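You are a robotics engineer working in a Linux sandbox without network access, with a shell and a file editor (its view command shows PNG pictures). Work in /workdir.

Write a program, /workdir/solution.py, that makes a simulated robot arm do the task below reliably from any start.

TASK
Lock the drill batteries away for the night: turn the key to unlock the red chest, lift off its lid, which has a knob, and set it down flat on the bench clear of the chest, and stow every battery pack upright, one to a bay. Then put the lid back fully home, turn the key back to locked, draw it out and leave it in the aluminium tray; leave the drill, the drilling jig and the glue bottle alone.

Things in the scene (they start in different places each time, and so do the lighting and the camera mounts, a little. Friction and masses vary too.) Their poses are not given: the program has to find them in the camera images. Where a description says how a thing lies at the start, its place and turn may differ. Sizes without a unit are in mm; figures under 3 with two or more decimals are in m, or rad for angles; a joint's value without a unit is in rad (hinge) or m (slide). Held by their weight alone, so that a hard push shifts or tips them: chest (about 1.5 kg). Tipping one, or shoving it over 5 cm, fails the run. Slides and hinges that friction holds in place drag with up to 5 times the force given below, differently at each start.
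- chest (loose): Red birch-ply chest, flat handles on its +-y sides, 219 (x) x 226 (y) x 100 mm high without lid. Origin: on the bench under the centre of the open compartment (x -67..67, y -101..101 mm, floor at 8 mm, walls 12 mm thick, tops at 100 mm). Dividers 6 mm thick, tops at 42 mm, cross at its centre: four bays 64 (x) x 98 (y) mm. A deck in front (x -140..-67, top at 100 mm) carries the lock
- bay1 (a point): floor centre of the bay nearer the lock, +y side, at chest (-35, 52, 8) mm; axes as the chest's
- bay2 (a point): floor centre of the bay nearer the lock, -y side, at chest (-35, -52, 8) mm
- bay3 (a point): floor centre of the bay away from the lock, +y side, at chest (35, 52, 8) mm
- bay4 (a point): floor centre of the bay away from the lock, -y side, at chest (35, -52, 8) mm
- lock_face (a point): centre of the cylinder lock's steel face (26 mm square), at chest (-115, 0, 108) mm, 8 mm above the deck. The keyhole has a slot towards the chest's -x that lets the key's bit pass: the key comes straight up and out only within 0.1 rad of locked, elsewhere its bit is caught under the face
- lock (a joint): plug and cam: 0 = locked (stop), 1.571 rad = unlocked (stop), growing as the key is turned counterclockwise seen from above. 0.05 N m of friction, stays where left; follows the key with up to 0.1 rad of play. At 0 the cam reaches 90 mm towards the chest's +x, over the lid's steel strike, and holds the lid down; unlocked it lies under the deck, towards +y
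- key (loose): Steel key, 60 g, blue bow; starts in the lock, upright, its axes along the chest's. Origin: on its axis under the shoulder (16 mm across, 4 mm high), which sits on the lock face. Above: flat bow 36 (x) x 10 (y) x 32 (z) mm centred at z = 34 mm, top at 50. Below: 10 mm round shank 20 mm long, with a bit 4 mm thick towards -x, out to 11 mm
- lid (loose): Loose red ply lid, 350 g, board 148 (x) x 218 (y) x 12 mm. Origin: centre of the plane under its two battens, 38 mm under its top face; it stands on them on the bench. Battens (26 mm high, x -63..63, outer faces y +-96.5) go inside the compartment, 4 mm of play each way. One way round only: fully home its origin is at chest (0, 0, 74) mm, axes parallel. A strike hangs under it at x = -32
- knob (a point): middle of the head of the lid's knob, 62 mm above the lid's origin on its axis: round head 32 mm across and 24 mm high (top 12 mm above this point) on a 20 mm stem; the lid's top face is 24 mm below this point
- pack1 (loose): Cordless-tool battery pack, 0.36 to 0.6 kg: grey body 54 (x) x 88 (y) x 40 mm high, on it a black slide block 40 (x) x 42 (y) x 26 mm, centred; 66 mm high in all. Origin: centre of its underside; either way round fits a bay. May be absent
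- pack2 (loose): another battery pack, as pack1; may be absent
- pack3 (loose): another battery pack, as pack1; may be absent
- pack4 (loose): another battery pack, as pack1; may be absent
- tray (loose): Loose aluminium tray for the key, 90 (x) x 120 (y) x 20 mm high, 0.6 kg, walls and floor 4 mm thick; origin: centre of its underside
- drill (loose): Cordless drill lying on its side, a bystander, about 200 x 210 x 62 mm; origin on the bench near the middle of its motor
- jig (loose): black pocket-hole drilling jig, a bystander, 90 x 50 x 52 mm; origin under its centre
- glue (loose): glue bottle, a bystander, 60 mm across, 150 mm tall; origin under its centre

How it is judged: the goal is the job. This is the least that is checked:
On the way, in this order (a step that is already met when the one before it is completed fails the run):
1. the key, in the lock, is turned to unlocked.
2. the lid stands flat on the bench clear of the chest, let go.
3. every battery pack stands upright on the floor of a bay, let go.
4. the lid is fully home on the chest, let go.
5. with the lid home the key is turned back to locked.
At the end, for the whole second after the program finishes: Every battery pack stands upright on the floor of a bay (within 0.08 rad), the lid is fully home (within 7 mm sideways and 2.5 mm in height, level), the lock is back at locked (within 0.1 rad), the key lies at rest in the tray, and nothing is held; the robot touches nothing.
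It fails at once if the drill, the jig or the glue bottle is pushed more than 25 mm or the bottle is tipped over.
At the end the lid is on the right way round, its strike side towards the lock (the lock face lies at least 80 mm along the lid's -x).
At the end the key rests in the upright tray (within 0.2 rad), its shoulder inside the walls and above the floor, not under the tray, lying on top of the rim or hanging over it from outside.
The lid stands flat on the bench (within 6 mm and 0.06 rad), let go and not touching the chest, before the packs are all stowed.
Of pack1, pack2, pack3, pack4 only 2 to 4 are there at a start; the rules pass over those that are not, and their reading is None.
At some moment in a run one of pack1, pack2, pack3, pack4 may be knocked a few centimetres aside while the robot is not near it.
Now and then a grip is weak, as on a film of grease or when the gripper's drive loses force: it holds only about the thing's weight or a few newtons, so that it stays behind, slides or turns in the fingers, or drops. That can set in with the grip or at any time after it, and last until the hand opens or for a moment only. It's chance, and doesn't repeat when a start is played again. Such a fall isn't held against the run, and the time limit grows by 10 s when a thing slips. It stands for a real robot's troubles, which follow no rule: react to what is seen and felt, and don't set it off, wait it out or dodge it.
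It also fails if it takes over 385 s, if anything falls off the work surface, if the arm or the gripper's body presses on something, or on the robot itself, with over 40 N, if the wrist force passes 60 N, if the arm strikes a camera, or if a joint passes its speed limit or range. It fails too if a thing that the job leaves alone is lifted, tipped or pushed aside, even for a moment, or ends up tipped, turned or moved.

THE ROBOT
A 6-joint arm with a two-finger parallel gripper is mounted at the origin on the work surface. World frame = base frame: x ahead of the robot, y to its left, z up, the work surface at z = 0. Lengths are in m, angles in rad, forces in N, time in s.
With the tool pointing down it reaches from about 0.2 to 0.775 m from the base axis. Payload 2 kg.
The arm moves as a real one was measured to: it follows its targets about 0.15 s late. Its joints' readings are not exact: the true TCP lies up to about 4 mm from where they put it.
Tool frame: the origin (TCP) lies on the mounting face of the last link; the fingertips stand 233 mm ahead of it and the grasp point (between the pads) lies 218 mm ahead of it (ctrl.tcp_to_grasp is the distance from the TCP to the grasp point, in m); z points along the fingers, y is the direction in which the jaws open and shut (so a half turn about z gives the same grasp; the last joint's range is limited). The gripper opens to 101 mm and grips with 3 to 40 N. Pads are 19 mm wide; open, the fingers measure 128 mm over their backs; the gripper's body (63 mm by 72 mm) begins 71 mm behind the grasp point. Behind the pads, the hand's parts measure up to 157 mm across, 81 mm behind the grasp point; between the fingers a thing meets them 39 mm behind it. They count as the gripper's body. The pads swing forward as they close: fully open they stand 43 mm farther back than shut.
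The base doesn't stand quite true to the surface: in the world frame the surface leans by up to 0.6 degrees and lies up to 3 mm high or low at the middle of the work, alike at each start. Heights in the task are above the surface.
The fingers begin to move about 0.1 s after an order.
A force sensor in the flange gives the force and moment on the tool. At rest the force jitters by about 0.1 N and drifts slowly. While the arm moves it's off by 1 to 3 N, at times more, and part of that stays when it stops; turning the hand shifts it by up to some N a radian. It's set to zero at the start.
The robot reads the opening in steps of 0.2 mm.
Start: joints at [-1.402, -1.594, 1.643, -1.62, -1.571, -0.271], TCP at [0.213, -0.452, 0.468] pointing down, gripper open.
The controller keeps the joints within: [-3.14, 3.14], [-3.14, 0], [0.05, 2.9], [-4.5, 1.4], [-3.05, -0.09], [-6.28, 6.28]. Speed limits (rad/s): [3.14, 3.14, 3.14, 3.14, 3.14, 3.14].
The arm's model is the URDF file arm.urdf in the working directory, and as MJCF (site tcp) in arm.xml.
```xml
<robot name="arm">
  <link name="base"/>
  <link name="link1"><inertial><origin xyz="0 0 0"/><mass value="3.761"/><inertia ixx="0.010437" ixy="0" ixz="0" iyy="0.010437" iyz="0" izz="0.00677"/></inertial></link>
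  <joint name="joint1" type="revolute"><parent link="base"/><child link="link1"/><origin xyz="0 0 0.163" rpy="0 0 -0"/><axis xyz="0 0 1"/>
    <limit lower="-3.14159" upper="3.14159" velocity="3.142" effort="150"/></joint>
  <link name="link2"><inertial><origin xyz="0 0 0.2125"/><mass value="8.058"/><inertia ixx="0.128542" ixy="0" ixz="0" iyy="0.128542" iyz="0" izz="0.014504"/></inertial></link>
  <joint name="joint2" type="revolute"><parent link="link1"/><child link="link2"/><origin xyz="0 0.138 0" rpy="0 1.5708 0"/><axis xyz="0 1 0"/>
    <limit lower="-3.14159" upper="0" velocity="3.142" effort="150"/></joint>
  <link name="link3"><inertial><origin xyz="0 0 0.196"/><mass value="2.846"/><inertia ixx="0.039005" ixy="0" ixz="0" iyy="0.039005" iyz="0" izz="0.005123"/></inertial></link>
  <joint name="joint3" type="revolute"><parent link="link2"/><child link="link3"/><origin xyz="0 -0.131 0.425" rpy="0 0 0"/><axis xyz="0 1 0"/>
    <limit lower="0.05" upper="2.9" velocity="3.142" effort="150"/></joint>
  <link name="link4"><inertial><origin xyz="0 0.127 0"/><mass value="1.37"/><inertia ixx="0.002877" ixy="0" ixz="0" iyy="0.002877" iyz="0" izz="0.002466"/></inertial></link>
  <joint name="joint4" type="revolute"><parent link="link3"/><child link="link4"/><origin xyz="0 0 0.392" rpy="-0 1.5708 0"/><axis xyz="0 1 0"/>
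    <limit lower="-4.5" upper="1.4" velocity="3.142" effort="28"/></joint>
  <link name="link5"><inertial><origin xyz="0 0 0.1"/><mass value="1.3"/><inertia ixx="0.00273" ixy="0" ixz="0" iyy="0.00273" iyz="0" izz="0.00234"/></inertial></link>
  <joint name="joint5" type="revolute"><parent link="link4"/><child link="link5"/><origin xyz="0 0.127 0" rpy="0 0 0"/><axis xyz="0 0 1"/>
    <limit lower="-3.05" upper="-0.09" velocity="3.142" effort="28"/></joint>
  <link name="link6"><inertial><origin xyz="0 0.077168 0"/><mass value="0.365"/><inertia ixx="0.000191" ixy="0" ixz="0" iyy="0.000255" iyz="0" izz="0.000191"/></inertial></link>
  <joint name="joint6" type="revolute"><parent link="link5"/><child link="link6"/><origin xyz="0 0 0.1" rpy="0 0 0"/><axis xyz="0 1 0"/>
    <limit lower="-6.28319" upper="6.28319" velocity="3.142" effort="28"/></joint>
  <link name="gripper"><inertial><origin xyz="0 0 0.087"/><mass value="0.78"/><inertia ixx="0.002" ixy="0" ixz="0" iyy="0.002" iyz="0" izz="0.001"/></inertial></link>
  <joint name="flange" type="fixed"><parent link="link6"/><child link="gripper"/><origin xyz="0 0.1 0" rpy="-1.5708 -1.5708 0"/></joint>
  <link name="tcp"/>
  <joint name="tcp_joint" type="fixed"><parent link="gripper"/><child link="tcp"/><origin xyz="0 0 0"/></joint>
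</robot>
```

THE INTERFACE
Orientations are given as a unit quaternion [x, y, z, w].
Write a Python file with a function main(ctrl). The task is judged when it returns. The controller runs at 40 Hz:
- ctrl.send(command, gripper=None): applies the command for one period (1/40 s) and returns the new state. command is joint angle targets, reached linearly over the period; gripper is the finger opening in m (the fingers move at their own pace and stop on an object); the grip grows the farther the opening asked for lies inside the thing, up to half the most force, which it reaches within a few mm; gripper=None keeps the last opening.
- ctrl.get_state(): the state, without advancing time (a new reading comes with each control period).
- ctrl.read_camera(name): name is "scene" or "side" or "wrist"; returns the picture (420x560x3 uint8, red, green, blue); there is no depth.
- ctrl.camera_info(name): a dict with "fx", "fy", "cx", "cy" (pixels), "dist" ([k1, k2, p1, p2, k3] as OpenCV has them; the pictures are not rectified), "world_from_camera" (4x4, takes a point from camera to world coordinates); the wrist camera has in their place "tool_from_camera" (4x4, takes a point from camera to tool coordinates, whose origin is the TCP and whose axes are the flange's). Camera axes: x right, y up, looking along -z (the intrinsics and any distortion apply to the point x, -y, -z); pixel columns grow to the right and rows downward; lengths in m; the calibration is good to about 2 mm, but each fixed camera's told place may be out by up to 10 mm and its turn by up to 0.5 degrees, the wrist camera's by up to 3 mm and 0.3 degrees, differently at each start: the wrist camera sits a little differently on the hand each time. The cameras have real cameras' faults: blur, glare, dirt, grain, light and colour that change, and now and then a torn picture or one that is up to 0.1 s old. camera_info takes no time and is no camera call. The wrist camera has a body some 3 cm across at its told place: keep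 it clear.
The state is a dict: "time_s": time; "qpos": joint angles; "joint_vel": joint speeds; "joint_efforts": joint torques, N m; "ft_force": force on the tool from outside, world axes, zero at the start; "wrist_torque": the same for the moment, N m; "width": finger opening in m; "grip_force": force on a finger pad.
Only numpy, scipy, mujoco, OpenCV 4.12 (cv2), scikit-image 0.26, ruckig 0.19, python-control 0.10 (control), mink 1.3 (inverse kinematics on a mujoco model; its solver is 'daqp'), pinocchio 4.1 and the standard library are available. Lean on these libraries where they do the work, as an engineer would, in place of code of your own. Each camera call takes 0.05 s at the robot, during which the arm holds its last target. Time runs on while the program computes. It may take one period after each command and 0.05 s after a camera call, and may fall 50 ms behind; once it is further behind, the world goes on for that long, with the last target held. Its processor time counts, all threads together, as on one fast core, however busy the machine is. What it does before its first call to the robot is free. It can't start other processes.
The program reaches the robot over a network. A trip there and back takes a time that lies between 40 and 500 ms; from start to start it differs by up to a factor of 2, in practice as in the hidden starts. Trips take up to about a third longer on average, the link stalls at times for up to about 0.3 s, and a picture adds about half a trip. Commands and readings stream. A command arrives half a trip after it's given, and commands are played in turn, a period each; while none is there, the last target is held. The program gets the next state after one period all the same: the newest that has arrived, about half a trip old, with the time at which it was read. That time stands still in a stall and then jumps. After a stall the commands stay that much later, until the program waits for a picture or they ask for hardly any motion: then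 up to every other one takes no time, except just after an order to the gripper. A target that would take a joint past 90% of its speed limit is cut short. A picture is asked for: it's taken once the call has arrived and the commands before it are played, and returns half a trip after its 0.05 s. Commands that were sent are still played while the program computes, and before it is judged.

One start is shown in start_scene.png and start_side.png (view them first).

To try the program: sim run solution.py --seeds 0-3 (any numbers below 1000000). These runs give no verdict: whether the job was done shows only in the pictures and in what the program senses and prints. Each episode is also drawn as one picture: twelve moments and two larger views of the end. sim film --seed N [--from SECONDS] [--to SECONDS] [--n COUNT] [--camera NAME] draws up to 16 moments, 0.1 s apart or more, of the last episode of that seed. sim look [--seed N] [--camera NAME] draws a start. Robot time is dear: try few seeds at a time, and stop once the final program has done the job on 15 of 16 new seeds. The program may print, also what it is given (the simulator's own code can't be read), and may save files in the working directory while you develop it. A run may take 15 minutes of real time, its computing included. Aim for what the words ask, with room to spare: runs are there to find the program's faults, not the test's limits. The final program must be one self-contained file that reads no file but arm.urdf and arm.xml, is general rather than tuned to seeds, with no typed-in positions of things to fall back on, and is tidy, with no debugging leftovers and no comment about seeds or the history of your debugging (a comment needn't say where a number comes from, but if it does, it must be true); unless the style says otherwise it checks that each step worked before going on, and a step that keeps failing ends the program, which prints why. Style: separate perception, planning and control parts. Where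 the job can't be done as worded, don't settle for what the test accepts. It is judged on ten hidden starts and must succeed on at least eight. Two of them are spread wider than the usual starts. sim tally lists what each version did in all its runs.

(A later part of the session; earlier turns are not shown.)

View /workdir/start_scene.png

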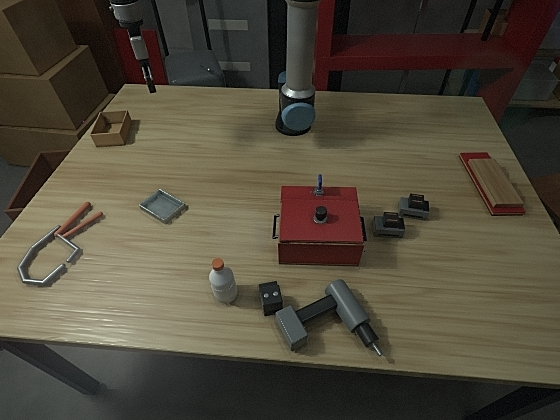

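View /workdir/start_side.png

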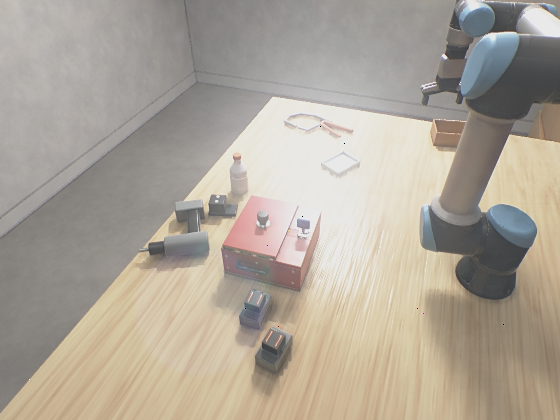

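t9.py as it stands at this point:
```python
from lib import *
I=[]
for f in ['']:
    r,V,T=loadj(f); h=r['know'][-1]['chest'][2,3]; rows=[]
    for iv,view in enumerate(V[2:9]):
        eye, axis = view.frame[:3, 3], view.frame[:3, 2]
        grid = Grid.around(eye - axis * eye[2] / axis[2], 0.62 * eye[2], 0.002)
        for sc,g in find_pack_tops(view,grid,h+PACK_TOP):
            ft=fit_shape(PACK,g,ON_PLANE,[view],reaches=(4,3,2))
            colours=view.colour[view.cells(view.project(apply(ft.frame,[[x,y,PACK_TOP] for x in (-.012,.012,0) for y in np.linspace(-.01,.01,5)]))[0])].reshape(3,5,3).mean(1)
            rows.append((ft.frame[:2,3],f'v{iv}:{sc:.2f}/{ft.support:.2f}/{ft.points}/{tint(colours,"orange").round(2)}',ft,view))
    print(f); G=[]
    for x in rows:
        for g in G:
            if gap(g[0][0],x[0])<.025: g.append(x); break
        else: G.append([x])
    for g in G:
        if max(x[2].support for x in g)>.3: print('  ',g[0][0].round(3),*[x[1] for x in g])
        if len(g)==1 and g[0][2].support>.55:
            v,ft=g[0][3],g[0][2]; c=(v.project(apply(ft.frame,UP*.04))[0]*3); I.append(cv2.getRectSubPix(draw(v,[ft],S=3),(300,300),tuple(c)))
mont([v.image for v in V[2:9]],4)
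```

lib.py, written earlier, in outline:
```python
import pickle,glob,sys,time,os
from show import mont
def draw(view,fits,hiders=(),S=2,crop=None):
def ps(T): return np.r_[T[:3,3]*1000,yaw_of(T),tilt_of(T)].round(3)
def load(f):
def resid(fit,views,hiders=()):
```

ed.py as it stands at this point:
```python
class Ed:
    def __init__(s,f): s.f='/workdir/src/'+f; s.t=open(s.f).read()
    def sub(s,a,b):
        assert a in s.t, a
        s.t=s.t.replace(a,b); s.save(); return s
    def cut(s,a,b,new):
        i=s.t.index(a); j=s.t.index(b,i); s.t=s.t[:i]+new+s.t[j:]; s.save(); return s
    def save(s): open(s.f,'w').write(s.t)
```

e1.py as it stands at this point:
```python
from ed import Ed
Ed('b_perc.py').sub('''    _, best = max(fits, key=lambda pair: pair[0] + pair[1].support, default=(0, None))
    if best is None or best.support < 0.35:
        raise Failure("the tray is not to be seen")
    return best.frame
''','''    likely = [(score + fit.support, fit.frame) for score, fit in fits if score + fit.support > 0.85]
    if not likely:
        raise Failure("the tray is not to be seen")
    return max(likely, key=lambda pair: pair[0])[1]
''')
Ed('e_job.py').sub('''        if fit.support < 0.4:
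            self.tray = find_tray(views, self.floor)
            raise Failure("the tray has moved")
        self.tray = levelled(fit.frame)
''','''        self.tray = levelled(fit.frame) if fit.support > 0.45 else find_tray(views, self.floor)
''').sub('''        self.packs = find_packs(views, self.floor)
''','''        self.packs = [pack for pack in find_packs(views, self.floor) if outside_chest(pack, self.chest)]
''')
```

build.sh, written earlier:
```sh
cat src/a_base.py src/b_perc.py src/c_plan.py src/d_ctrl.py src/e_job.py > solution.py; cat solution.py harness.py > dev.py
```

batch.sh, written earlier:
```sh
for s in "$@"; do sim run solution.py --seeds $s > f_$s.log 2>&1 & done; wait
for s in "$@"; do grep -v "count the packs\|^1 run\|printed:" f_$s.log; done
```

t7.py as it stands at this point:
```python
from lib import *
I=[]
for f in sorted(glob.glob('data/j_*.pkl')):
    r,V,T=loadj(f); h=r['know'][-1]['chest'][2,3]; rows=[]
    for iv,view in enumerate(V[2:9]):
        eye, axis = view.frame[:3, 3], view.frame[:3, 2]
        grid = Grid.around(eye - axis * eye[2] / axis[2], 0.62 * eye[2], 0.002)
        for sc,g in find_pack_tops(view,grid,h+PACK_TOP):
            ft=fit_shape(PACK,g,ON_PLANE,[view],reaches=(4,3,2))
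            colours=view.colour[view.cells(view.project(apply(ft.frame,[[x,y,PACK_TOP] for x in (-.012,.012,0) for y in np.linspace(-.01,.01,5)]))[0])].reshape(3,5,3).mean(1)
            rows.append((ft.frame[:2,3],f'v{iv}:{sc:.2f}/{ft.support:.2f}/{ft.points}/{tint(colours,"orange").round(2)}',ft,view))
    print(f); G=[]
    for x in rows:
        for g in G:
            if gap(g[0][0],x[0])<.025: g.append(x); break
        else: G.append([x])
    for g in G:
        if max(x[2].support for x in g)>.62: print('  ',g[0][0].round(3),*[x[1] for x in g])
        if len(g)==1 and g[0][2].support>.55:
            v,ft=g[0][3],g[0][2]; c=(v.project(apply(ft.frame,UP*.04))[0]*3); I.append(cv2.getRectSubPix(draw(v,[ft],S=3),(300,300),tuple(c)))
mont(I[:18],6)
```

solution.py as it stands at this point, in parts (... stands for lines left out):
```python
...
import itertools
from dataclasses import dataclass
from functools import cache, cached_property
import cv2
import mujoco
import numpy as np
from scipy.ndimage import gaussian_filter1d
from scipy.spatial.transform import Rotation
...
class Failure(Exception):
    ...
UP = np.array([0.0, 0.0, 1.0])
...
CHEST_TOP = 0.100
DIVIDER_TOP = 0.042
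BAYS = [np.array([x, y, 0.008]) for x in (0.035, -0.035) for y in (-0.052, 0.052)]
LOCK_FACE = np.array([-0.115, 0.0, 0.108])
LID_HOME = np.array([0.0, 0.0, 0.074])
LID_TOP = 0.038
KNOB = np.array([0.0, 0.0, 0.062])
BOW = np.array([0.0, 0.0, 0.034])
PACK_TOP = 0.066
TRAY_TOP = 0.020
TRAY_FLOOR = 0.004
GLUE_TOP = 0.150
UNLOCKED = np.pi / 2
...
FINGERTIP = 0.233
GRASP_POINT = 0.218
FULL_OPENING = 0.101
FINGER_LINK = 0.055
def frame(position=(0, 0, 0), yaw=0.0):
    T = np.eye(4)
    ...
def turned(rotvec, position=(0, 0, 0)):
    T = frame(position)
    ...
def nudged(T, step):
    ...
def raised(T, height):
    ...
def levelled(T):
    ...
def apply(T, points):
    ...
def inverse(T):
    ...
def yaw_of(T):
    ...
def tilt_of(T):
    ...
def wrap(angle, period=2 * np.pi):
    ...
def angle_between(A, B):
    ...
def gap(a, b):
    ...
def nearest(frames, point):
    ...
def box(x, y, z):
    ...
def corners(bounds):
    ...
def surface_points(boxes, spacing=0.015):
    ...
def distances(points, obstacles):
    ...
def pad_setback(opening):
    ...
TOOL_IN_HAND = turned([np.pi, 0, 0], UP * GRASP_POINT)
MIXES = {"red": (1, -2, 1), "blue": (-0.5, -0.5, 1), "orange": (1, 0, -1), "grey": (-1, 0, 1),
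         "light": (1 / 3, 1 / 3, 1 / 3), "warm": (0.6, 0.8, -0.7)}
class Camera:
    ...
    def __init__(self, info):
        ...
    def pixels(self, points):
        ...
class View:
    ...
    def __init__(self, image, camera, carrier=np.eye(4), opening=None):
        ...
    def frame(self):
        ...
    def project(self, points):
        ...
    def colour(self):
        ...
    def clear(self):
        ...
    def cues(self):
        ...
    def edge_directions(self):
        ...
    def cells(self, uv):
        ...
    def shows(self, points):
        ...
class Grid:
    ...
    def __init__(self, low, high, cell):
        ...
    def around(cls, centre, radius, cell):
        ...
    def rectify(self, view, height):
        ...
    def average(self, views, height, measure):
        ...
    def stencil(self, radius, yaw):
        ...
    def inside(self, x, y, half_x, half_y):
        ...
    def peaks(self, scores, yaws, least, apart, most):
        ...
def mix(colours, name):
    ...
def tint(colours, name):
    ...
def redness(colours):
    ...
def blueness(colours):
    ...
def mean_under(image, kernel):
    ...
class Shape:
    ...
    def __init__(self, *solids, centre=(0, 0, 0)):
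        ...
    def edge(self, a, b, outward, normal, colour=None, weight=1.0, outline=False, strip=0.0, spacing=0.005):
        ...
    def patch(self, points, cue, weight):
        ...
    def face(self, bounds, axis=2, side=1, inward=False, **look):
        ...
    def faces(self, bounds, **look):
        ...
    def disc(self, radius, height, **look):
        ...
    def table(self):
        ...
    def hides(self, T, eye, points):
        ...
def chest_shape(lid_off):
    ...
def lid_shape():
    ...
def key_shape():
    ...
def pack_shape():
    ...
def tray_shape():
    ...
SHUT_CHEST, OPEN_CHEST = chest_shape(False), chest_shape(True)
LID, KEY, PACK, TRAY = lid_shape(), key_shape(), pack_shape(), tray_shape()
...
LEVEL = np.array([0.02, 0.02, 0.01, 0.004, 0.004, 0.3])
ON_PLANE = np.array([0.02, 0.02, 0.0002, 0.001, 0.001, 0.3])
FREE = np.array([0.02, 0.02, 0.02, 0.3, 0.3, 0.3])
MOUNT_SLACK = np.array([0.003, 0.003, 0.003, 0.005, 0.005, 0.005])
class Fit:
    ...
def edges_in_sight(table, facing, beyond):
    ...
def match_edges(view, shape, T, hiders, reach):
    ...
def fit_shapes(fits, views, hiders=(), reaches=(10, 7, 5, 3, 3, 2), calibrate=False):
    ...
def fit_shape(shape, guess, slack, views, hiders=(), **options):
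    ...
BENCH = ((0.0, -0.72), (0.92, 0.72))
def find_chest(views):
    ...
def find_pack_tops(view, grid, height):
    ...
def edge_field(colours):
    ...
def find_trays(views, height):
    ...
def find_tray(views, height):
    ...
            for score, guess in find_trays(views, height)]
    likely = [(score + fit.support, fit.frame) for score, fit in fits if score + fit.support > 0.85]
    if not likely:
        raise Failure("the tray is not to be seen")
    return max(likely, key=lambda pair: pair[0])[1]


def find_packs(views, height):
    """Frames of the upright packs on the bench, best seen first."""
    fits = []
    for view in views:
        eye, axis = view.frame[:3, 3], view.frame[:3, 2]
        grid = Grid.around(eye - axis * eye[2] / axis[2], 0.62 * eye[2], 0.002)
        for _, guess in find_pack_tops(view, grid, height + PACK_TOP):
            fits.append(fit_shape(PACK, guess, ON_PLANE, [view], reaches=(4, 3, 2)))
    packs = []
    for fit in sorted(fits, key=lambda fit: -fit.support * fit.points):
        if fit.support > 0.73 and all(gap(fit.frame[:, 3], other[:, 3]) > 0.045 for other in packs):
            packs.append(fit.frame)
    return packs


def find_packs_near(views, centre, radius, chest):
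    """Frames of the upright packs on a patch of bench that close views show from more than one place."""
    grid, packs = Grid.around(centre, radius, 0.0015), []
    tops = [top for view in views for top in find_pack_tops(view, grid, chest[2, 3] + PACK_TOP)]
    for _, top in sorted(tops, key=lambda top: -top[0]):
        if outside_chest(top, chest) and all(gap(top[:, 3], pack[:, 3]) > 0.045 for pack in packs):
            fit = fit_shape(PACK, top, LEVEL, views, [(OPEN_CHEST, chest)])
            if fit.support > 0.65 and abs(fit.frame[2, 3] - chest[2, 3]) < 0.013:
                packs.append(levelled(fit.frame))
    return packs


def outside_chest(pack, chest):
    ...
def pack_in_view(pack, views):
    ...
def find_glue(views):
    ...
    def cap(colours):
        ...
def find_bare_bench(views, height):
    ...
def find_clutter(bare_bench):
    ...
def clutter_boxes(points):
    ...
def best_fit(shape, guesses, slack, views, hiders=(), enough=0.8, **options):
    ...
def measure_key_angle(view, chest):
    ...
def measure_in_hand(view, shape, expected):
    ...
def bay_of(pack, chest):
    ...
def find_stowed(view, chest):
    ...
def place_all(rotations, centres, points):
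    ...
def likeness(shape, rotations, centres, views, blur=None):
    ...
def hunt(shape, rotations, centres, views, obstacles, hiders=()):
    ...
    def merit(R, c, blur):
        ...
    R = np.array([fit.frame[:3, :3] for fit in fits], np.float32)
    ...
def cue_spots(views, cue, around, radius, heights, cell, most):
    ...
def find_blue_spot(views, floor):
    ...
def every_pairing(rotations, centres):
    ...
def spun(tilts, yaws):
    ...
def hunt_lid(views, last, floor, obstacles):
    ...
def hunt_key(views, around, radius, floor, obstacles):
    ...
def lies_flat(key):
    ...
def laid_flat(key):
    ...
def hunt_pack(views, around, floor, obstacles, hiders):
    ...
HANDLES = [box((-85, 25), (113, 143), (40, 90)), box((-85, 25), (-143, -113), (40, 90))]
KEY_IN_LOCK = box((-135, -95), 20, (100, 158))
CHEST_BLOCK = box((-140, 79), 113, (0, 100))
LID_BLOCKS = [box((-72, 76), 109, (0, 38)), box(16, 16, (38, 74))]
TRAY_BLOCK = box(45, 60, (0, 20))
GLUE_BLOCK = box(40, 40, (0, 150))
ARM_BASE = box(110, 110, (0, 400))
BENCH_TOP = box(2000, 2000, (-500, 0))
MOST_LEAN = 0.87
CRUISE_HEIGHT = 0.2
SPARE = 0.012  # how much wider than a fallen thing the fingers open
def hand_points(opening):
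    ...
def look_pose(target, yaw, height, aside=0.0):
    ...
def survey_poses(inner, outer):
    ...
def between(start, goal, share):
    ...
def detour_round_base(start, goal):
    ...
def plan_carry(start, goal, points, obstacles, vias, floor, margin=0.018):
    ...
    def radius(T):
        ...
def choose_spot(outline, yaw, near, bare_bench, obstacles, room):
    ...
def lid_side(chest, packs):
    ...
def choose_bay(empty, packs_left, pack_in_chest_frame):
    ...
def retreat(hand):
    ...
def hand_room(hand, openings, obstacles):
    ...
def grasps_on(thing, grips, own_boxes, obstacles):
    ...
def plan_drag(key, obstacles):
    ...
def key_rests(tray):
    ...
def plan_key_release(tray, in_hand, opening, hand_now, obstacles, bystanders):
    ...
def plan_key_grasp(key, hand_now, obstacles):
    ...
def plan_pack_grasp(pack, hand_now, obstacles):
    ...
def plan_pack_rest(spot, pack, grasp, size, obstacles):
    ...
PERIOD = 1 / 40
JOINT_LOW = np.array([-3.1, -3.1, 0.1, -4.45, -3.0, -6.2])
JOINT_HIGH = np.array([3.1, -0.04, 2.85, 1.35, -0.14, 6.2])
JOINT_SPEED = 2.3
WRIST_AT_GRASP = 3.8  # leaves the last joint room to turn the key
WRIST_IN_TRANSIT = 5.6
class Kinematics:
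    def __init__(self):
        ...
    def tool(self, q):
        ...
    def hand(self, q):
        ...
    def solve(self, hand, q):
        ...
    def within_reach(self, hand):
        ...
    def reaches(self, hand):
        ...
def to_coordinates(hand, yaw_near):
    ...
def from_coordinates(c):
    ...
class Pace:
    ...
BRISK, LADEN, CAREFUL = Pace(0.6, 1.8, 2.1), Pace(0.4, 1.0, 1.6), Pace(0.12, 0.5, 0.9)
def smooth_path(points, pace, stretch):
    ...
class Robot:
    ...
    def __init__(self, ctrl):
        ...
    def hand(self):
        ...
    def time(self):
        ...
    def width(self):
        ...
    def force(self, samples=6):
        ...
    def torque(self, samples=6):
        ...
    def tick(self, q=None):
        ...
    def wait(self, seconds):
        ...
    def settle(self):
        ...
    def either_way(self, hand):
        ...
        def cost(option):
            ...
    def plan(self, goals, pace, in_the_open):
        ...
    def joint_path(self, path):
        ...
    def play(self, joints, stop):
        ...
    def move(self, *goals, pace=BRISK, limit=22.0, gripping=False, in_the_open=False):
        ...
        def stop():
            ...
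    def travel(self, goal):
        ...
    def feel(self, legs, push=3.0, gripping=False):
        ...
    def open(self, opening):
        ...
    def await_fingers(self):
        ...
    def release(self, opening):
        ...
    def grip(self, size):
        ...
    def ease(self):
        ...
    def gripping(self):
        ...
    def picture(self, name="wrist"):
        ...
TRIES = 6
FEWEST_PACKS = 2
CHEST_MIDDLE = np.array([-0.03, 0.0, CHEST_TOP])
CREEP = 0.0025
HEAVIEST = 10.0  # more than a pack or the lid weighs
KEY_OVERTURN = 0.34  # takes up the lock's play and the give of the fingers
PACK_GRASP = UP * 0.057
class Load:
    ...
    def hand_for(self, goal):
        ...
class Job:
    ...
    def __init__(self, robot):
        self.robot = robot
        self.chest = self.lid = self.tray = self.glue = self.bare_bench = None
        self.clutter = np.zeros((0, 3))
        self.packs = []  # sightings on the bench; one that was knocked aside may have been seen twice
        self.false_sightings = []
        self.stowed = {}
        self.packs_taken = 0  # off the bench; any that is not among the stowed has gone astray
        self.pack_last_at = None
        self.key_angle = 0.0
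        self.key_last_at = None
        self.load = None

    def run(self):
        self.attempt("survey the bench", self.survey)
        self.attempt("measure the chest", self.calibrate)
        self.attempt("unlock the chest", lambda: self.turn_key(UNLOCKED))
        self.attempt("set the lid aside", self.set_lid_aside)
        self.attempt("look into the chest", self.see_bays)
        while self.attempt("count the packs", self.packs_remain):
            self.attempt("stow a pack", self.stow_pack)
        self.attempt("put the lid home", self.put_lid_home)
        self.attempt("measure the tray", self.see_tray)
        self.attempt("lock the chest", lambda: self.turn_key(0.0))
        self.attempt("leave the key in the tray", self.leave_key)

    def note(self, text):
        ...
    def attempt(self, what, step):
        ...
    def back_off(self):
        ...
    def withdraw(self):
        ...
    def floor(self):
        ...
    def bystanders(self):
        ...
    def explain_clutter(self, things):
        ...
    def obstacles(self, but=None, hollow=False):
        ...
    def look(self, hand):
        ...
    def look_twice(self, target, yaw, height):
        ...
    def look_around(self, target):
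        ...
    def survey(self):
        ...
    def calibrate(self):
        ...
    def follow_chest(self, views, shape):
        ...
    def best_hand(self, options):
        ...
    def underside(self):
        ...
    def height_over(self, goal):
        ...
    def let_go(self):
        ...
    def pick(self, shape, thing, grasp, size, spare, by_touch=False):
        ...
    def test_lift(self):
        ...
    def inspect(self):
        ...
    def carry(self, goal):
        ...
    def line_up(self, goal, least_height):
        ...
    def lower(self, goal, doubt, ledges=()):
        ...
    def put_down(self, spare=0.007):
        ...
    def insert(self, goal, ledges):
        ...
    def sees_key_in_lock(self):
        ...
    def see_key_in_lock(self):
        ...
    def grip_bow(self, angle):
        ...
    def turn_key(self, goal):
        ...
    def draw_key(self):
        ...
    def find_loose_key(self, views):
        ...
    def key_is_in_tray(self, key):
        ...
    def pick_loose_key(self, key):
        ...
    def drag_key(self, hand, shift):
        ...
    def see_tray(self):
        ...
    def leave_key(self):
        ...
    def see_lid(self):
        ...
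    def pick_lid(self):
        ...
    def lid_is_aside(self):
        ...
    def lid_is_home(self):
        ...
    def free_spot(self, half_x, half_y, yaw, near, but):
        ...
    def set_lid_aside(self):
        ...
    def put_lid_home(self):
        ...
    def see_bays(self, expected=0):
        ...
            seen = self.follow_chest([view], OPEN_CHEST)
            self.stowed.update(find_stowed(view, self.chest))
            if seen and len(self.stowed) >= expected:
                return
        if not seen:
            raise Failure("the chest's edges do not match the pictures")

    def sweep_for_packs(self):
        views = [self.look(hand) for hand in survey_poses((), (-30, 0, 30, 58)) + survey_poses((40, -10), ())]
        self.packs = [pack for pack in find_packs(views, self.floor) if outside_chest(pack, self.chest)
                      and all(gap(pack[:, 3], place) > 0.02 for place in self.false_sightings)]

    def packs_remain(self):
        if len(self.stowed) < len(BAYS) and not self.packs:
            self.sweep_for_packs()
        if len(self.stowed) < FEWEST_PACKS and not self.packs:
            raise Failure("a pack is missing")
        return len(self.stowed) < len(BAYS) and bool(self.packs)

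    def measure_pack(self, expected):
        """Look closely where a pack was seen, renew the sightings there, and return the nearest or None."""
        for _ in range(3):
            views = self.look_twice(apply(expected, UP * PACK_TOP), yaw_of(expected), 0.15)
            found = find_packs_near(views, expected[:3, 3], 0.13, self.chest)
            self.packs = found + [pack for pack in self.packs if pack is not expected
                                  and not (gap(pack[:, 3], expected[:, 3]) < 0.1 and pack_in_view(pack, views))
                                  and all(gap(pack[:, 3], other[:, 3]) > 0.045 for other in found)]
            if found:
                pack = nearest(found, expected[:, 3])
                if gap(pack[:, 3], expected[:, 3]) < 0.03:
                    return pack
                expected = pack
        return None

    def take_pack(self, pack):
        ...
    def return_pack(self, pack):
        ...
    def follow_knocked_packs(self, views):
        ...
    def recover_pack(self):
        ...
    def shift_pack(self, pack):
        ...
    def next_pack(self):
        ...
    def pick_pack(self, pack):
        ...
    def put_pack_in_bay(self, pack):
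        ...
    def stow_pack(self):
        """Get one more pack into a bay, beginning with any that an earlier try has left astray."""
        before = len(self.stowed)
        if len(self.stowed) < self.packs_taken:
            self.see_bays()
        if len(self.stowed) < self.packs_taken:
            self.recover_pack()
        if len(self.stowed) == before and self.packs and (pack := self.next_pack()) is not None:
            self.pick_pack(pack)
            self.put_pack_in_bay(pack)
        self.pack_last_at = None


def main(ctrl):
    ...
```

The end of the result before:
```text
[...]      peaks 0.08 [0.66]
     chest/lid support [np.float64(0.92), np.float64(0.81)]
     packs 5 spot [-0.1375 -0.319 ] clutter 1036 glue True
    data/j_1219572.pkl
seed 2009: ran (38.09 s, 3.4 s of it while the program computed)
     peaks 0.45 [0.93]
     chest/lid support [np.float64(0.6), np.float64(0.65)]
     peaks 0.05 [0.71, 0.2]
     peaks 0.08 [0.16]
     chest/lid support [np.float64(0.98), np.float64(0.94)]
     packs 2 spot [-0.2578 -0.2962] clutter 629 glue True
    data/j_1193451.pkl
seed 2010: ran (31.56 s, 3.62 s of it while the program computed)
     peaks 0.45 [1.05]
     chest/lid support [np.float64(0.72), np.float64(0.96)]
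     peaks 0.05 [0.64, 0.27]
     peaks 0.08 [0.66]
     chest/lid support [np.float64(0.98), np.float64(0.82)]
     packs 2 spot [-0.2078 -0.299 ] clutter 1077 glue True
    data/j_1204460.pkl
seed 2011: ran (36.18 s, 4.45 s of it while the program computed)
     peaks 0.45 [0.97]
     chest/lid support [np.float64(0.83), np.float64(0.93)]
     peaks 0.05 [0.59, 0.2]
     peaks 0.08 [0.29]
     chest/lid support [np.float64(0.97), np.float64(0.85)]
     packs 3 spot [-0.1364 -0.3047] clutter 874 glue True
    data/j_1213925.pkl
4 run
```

```bash
cd /workdir && L="1206517 1197782 1212906 1199635 1193526 1178445 1203759 1215592 1184869 1219572 1193451 1204460 1213925"; sed "s#sorted(glob.glob('data/j_\*.pkl'))#['data/j_%s.pkl'%x for x in '$L'.split()]#; s/>.62: print/>.58: print/; s/^    print(f); G=\[\]/    print(f); G=[]; J.append(V[0].image[130:380,120:520])/; s/^I=\[\]/I=[];J=[]/; s/^mont.*/mont(J,4)/" t7.py > t9.py; python3 t9.py | sed 's/\/\[[^]]*\]//g'
```

View /workdir/m.png

```text
data/j_1206517.pkl
   [0.542 0.162] v1:0.81/0.90/156 v2:0.62/0.90/147 v3:0.85/0.87/147
   [0.567 0.348] v3:0.76/0.86/157 v4:0.86/0.94/166
   [0.467 0.482] v3:0.70/0.61/157
   [0.501 0.188] v4:0.85/0.90/164
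data/j_1197782.pkl
   [0.382 0.293] v1:0.90/0.90/157 v2:0.90/0.96/157 v3:0.94/0.92/149
   [0.573 0.288] v2:0.73/0.76/136 v3:0.85/0.94/157 v4:0.79/0.91/157
   [0.525 0.424] v3:0.94/0.89/158 v4:0.86/0.86/164
data/j_1212906.pkl
   [0.503 0.286] v1:0.62/0.47/164 v2:0.90/0.92/144 v3:0.90/0.91/157 v4:0.92/0.88/166
   [0.487 0.481] v3:0.87/0.94/157
   [0.56  0.043] v5:0.52/0.61/157
data/j_1199635.pkl
   [0.425 0.29 ] v1:0.92/0.91/166 v2:0.92/0.96/157 v3:0.94/0.93/166 v4:0.93/0.93/151
   [0.604 0.215] v1:0.90/0.94/138 v3:0.90/0.89/158 v4:0.89/0.92/166
   [0.59  0.351] v3:0.94/0.97/157 v4:0.98/0.92/166
data/j_1193526.pkl
   [0.38  0.312] v1:0.52/0.66/138 v2:0.92/0.88/157 v3:0.87/0.85/166
   [0.437 0.521] v3:0.90/0.90/166
   [0.542 0.341] v3:0.84/0.95/157 v4:0.75/0.93/166
   [0.744 0.288] v4:0.61/0.65/156
data/j_1178445.pkl
   [0.47  0.187] v1:0.73/0.75/157 v2:0.82/0.92/157 v3:0.65/0.78/123 v4:0.75/0.88/166
   [0.356 0.441] v2:0.77/0.84/157 v3:0.80/0.87/166
   [0.501 0.438] v3:0.89/0.90/158 v4:0.56/0.65/140
   [0.531 0.316] v3:0.88/0.89/158 v4:0.91/0.92/157
data/j_1203759.pkl
   [0.553 0.189] v1:0.82/0.83/157 v2:0.84/0.89/156 v3:0.88/0.96/157 v4:0.89/0.87/166
   [0.439 0.356] v3:0.88/0.94/157 v4:0.84/0.93/166
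data/j_1215592.pkl
   [0.466 0.175] v1:0.87/0.95/156 v2:0.73/0.93/157 v4:0.93/0.91/166
   [0.392 0.459] v2:0.81/0.94/156 v3:0.83/0.85/166
   [0.535 0.374] v3:0.85/0.94/158 v4:0.66/0.91/157
data/j_1184869.pkl
   [0.631 0.266] v2:0.85/0.92/156 v3:0.83/0.96/158 v4:0.90/0.93/157
   [0.531 0.296] v2:0.57/0.67/130 v3:0.89/0.89/157 v4:0.93/0.86/158
data/j_1219572.pkl
   [0.429 0.274] v1:0.86/0.90/157 v2:0.76/0.88/158
   [0.432 0.165] v1:0.83/0.84/157 v2:0.89/0.83/157
   [0.447 0.317] v3:0.88/0.97/158 v4:0.72/0.95/157
   [0.594 0.276] v3:0.85/0.91/157 v4:0.76/0.76/158
   [0.513 0.385] v3:0.75/0.92/158 v4:0.74/0.89/166
data/j_1193451.pkl
   [0.415 0.321] v1:0.76/0.85/136 v2:0.88/0.90/158 v3:0.94/0.95/166 v4:0.84/0.90/166
   [0.549 0.343] v3:0.87/0.91/157 v4:0.87/0.91/157
data/j_1204460.pkl
   [0.506 0.199] v1:0.93/0.90/156 v2:0.80/0.90/157 v3:0.91/0.95/157 v4:0.95/0.91/166
   [0.624 0.215] v1:0.83/0.94/158 v2:0.52/0.48/156 v3:0.87/0.89/157 v4:0.86/0.89/166
data/j_1213925.pkl
   [0.346 0.319] v2:0.86/0.98/158 v3:0.80/0.99/118
   [0.562 0.303] v2:0.66/0.97/122 v3:0.85/0.96/157 v4:0.71/0.86/153
   [0.704 0.167] v4:0.92/0.97/157
```

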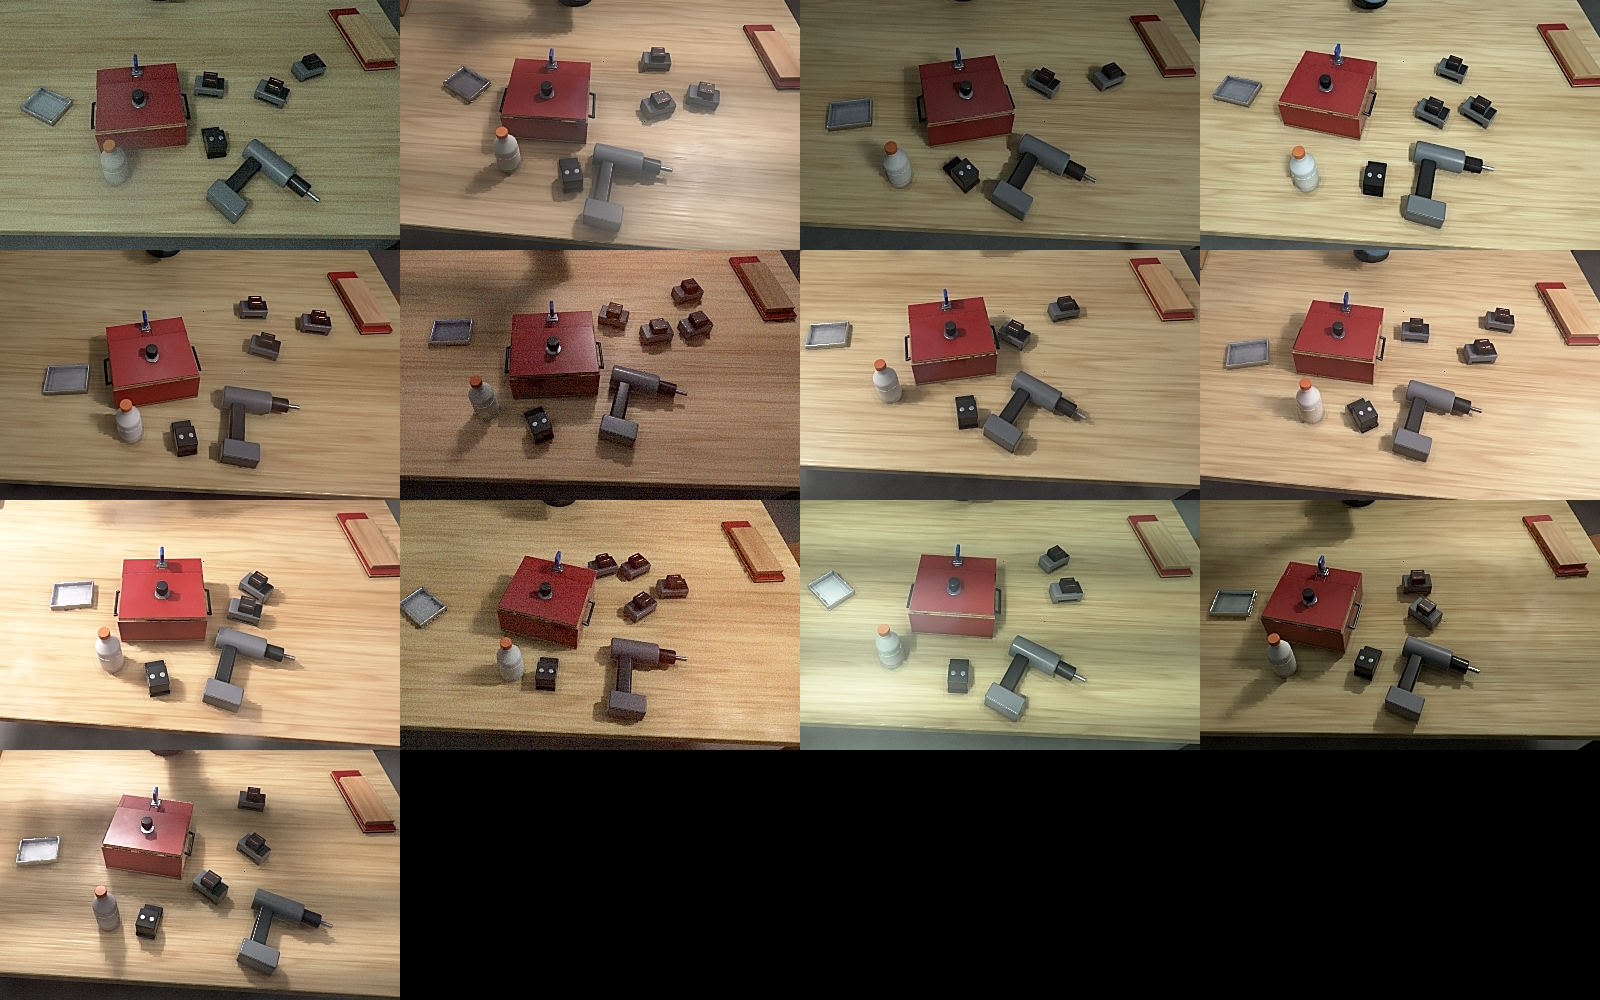

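```bash
cd /workdir && cat > t16.py <<'E'
from lib import *
R=[]
for f in sorted(glob.glob('data/j_*.pkl')):
    r,V,T=loadj(f); ch=r['know'][9]['chest']; h=ch[2,3]; told=Camera(r['info']['wrist'])
    for iv,v in enumerate(V[2:9]):
        view=View(v.image,told,v.carrier,v.opening)
        eye, axis = view.frame[:3, 3], view.frame[:3, 2]
        grid = Grid.around(eye - axis * eye[2] / axis[2], 0.62 * eye[2], 0.002)
        for sc,g in find_pack_tops(view,grid,h+PACK_TOP):
            ft=fit_shape(PACK,g,ON_PLANE,[view],reaches=(4,3,2))
            if not outside_chest(ft.frame,ch) or ft.support<.45: continue
            P=apply(ft.frame,corners(box(18,35,(30,30)))[::2]); d=view.cues['dull'][view.cells(view.project(P)[0])]
            R.append((ft.support,sc,np.sort(np.where(view.shows(P),d,1)).round(2),f[7:14],iv,ft.frame[:2,3].round(2)))
for x in sorted(R,key=lambda x:x[0]):
    if x[0]<.8 or x[2][0]<.5: print(round(x[0],2),round(x[1],2),*x[2:])
print(len(R))
E
python3 t16.py
```

```text
0.46 0.62 [0.   0.02 0.05 1.  ] 1212906 1 [0.51 0.28]
0.48 0.52 [0.   0.53 0.98 1.  ] 1204460 2 [0.61 0.23]
0.49 0.55 [0. 0. 0. 0.] 1215592 6 [ 0.55 -0.55]
0.5 0.53 [0.89 0.96 1.   1.  ] 1176111 4 [0.76 0.24]
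0.61 0.7 [1. 1. 1. 1.] 1206517 3 [0.46 0.48]
0.63 0.59 [0.   0.74 0.76 1.  ] 1208982 4 [0.74 0.27]
0.63 0.56 [1. 1. 1. 1.] 1178445 4 [0.51 0.43]
0.65 0.61 [1. 1. 1. 1.] 1193526 4 [0.75 0.29]
0.68 0.5 [0.48 0.59 0.63 0.95] 1193526 1 [0.38 0.31]
0.75 0.76 [0.99 1.   1.   1.  ] 1197782 2 [0.57 0.29]
0.75 0.71 [1. 1. 1. 1.] 1178445 1 [0.47 0.19]
0.77 0.81 [1. 1. 1. 1.] 1219572 4 [0.6  0.28]
0.8 0.65 [1. 1. 1. 1.] 1178445 3 [0.47 0.2 ]
0.86 0.9 [0.49 0.91 1.   1.  ] 1197782 4 [0.53 0.43]
0.89 0.9 [0.46 1.   1.   1.  ] 1184869 4 [0.54 0.31]
0.9 0.9 [0.49 0.95 1.   1.  ] 1193526 3 [0.44 0.52]
0.9 0.79 [0.03 0.7  1.   1.  ] 1188327 2 [0.39 0.35]
0.91 0.94 [0.08 0.59 0.99 1.  ] 1182793 4 [0.57 0.34]
0.91 0.94 [0.43 1.   1.   1.  ] 1188327 4 [0.56 0.37]
0.91 0.98 [0.45 0.89 1.   1.  ] 1199635 4 [0.59 0.35]
0.92 0.89 [0.34 0.95 0.97 1.  ] 1182793 3 [0.48 0.52]
0.92 0.84 [0.42 0.45 1.   1.  ] 1188327 3 [0.39 0.35]
0.92 0.93 [0.31 0.96 1.   1.  ] 1199635 1 [0.42 0.29]
0.93 0.66 [0.29 0.99 1.   1.  ] 1201661 4 [0.56 0.46]
0.94 0.79 [0.38 0.98 1.   1.  ] 1204460 1 [0.62 0.21]
0.94 0.83 [0.46 1.   1.   1.  ] 1203759 4 [0.44 0.36]
0.96 0.9 [0.08 0.81 0.97 1.  ] 1214099 4 [0.47 0.39]
173
```

```bash
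cd /workdir && cat > t17.py <<'E'
from lib import *
for f in sorted(glob.glob('data/j_*.pkl')):
    r,V,T=loadj(f); out=[]
    for i in range(13,len(V)-1):
        a,b=V[i],V[i+1]
        if a.opening and a.opening>.09 and abs(gap(a.carrier[:,3],b.carrier[:,3])-.08)<.004 and abs(a.carrier[2,3]-.434)<.012:
            ch=r['know'][i]['chest']; c=(a.carrier[:3,3]+b.carrier[:3,3])/2; grid=Grid.around(c,.13,.0015)
            for v in (a,b):
                for sc,top in find_pack_tops(v,grid,ch[2,3]+PACK_TOP):
                    if outside_chest(top,ch):
                        ft=fit_shape(PACK,top,LEVEL,[a,b],[(OPEN_CHEST,ch)]); out.append(f'{sc:.2f}/{ft.support:.2f}'+('' if gap(top[:,3],c)<.04 else 'n'))
    if out: print(f[7:14],*out)
E
python3 t17.py
```

```text
1176642 0.85/0.97n 0.83/0.97n 0.87/0.94 0.93/0.91n 0.85/0.94 0.93/0.89 0.86/0.89 0.94/0.93 0.94/0.93
1182793 0.95/0.90 0.93/0.90 0.96/0.91 0.91/0.91
1184054 0.95/0.92 0.55/0.52n 0.97/0.92 0.98/0.94 0.94/0.94 0.92/0.95 0.92/0.95 0.88/0.96n 0.84/0.96n 0.88/0.96 0.90/0.96
1192016 0.86/0.90 0.90/0.90
1204170 0.90/0.93 0.95/0.93 0.94/0.92 0.95/0.92 0.94/0.95n 0.93/0.95n 0.95/0.93 0.95/0.93
1205408 0.91/0.92 0.89/0.92 0.97/0.93n 0.96/0.93n 0.92/0.86 0.96/0.86
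1206517 0.82/0.92n 0.87/0.92n 0.89/0.90 0.87/0.90 0.82/0.92 0.90/0.93 0.82/0.95 0.82/0.95 0.89/0.91 0.89/0.91
1208982 0.93/0.93 0.85/0.91n 0.93/0.93 0.84/0.91n 0.92/0.89 0.90/0.89 0.82/0.89 0.81/0.89 0.81/0.89 0.76/0.89 0.92/0.91 0.90/0.91
1214099 0.85/0.93 0.55/0.38n 0.94/0.93 0.54/0.38n 0.91/0.93n 0.87/0.93n 0.75/0.95 0.85/0.95
```

```bash
cd /workdir && cat > e1.py <<'E'
from ed import Ed
Ed('b_perc.py').sub('def find_packs(views, height):','def find_packs(views, height, least=0.73):').sub('if fit.support > 0.73 and all(','if fit.support > least and all(').sub('fit.support > 0.65 and abs(fit.frame','fit.support > 0.72 and abs(fit.frame')
Ed('e_job.py').sub('''        self.false_sightings = []
''','''        self.false_sightings, self.swept = [], False
''').cut('    def sweep_for_packs','    def measure_pack','''    def sweep_for_packs(self, **options):
        views = [self.look(hand) for hand in survey_poses((), (-30, 0, 30, 58)) + survey_poses((40, -10), ())]
        self.packs = [pack for pack in find_packs(views, self.floor, **options) if outside_chest(pack, self.chest)
                      and all(gap(pack[:, 3], place) > 0.02 for place in self.false_sightings)]

    def packs_remain(self):
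        """While a bay is empty a pack may have been missed, so even a faint likeness gets a close look."""
        too_few = len(self.stowed) < FEWEST_PACKS
        if len(self.stowed) < len(BAYS) and not self.packs and (too_few or not self.swept):
            self.sweep_for_packs(least=0.55)
            self.swept = True
        if too_few and not self.packs:
            raise Failure("a pack is missing")
        return len(self.stowed) < len(BAYS) and bool(self.packs)

''').sub('self.attempt("stow a pack", self.stow_pack)','self.attempt("deal with the next pack", self.stow_pack)').sub('''            self.pick_pack(pack)
            self.put_pack_in_bay(pack)
        self.pack_last_at = None
''','''            self.pick_pack(pack)
            self.put_pack_in_bay(pack)
        self.pack_last_at = None
        self.note(f"packs in the bays: {len(self.stowed)}")
''').sub('self.attempt("deal with the next pack"','self.attempt("stow the next pack"')
E
python3 e1.py; sh build.sh; python3 -m pyflakes solution.py 2>/dev/null; awk 'length>120' solution.py; sed -i 's/printed:/printed:\\|done: stow/' batch.sh; sh batch.sh 1027 1028 1029 1030
```

```text
seed 1027: ran (232.37 s, 10.37 s of it while the program computed)
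  peaks (forces smoothed over 0.04 s; joint_speed as a share of its limit): {'wrist_N': 20.73, 'joint_speed': 0.66}
     44.8 s  failed to unlock the chest: no stop was felt (0.16 N m); the key stands at 1.36 rad
     60.3 s  done: unlock the chest
     87.5 s  done: set the lid aside
    100.6 s  the pictures do not show how it hangs; going on by touch
    119.6 s  packs in the bays: 1
    152.3 s  packs in the bays: 2
    191.5 s  done: put the lid home
    208.9 s  done: lock the chest
    228.8 s  done: leave the key in the tray
seed 1027 drawn, picture: /workdir/pics/film_82_1027.png
seed 1028: ran (280.37 s, 11.51 s of it while the program computed)
  peaks (forces smoothed over 0.04 s; joint_speed as a share of its limit): {'wrist_N': 22.59, 'joint_speed': 0.69}
     49.0 s  done: unlock the chest
     77.3 s  done: set the lid aside
    112.4 s  packs in the bays: 1
    124.1 s  failed to stow the next pack: it slid in the fingers
    160.2 s  packs in the bays: 2
    193.5 s  packs in the bays: 3
    236.7 s  done: put the lid home
    255.5 s  done: lock the chest
    277.1 s  done: leave the key in the tray
seed 1028 drawn, picture: /workdir/pics/film_84_1028.png
seed 1029: ran (245.73 s, 11.51 s of it while the program computed)
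  peaks (forces smoothed over 0.04 s; joint_speed as a share of its limit): {'wrist_N': 14.72, 'joint_speed': 0.68}
     45.6 s  done: unlock the chest
     71.4 s  done: set the lid aside
    103.7 s  packs in the bays: 1
    134.9 s  packs in the bays: 2
    166.2 s  packs in the bays: 3
    204.9 s  done: put the lid home
    222.3 s  done: lock the chest
    242.4 s  done: leave the key in the tray
seed 1029 drawn, picture: /workdir/pics/film_83_1029.png
seed 1030: ran (249.94 s, 9.82 s of it while the program computed)
  peaks (forces smoothed over 0.04 s; joint_speed as a share of its limit): {'wrist_N': 16.58, 'joint_speed': 0.68}
     44.2 s  done: unlock the chest
     69.7 s  done: set the lid aside
    101.7 s  packs in the bays: 1
    131.4 s  packs in the bays: 2
    160.6 s  packs in the bays: 3
    186.5 s  packs in the bays: 4
    209.5 s  done: put the lid home
    226.6 s  done: lock the chest
    246.4 s  done: leave the key in the tray
seed 1030 drawn, picture: /workdir/pics/film_85_1030.png
```

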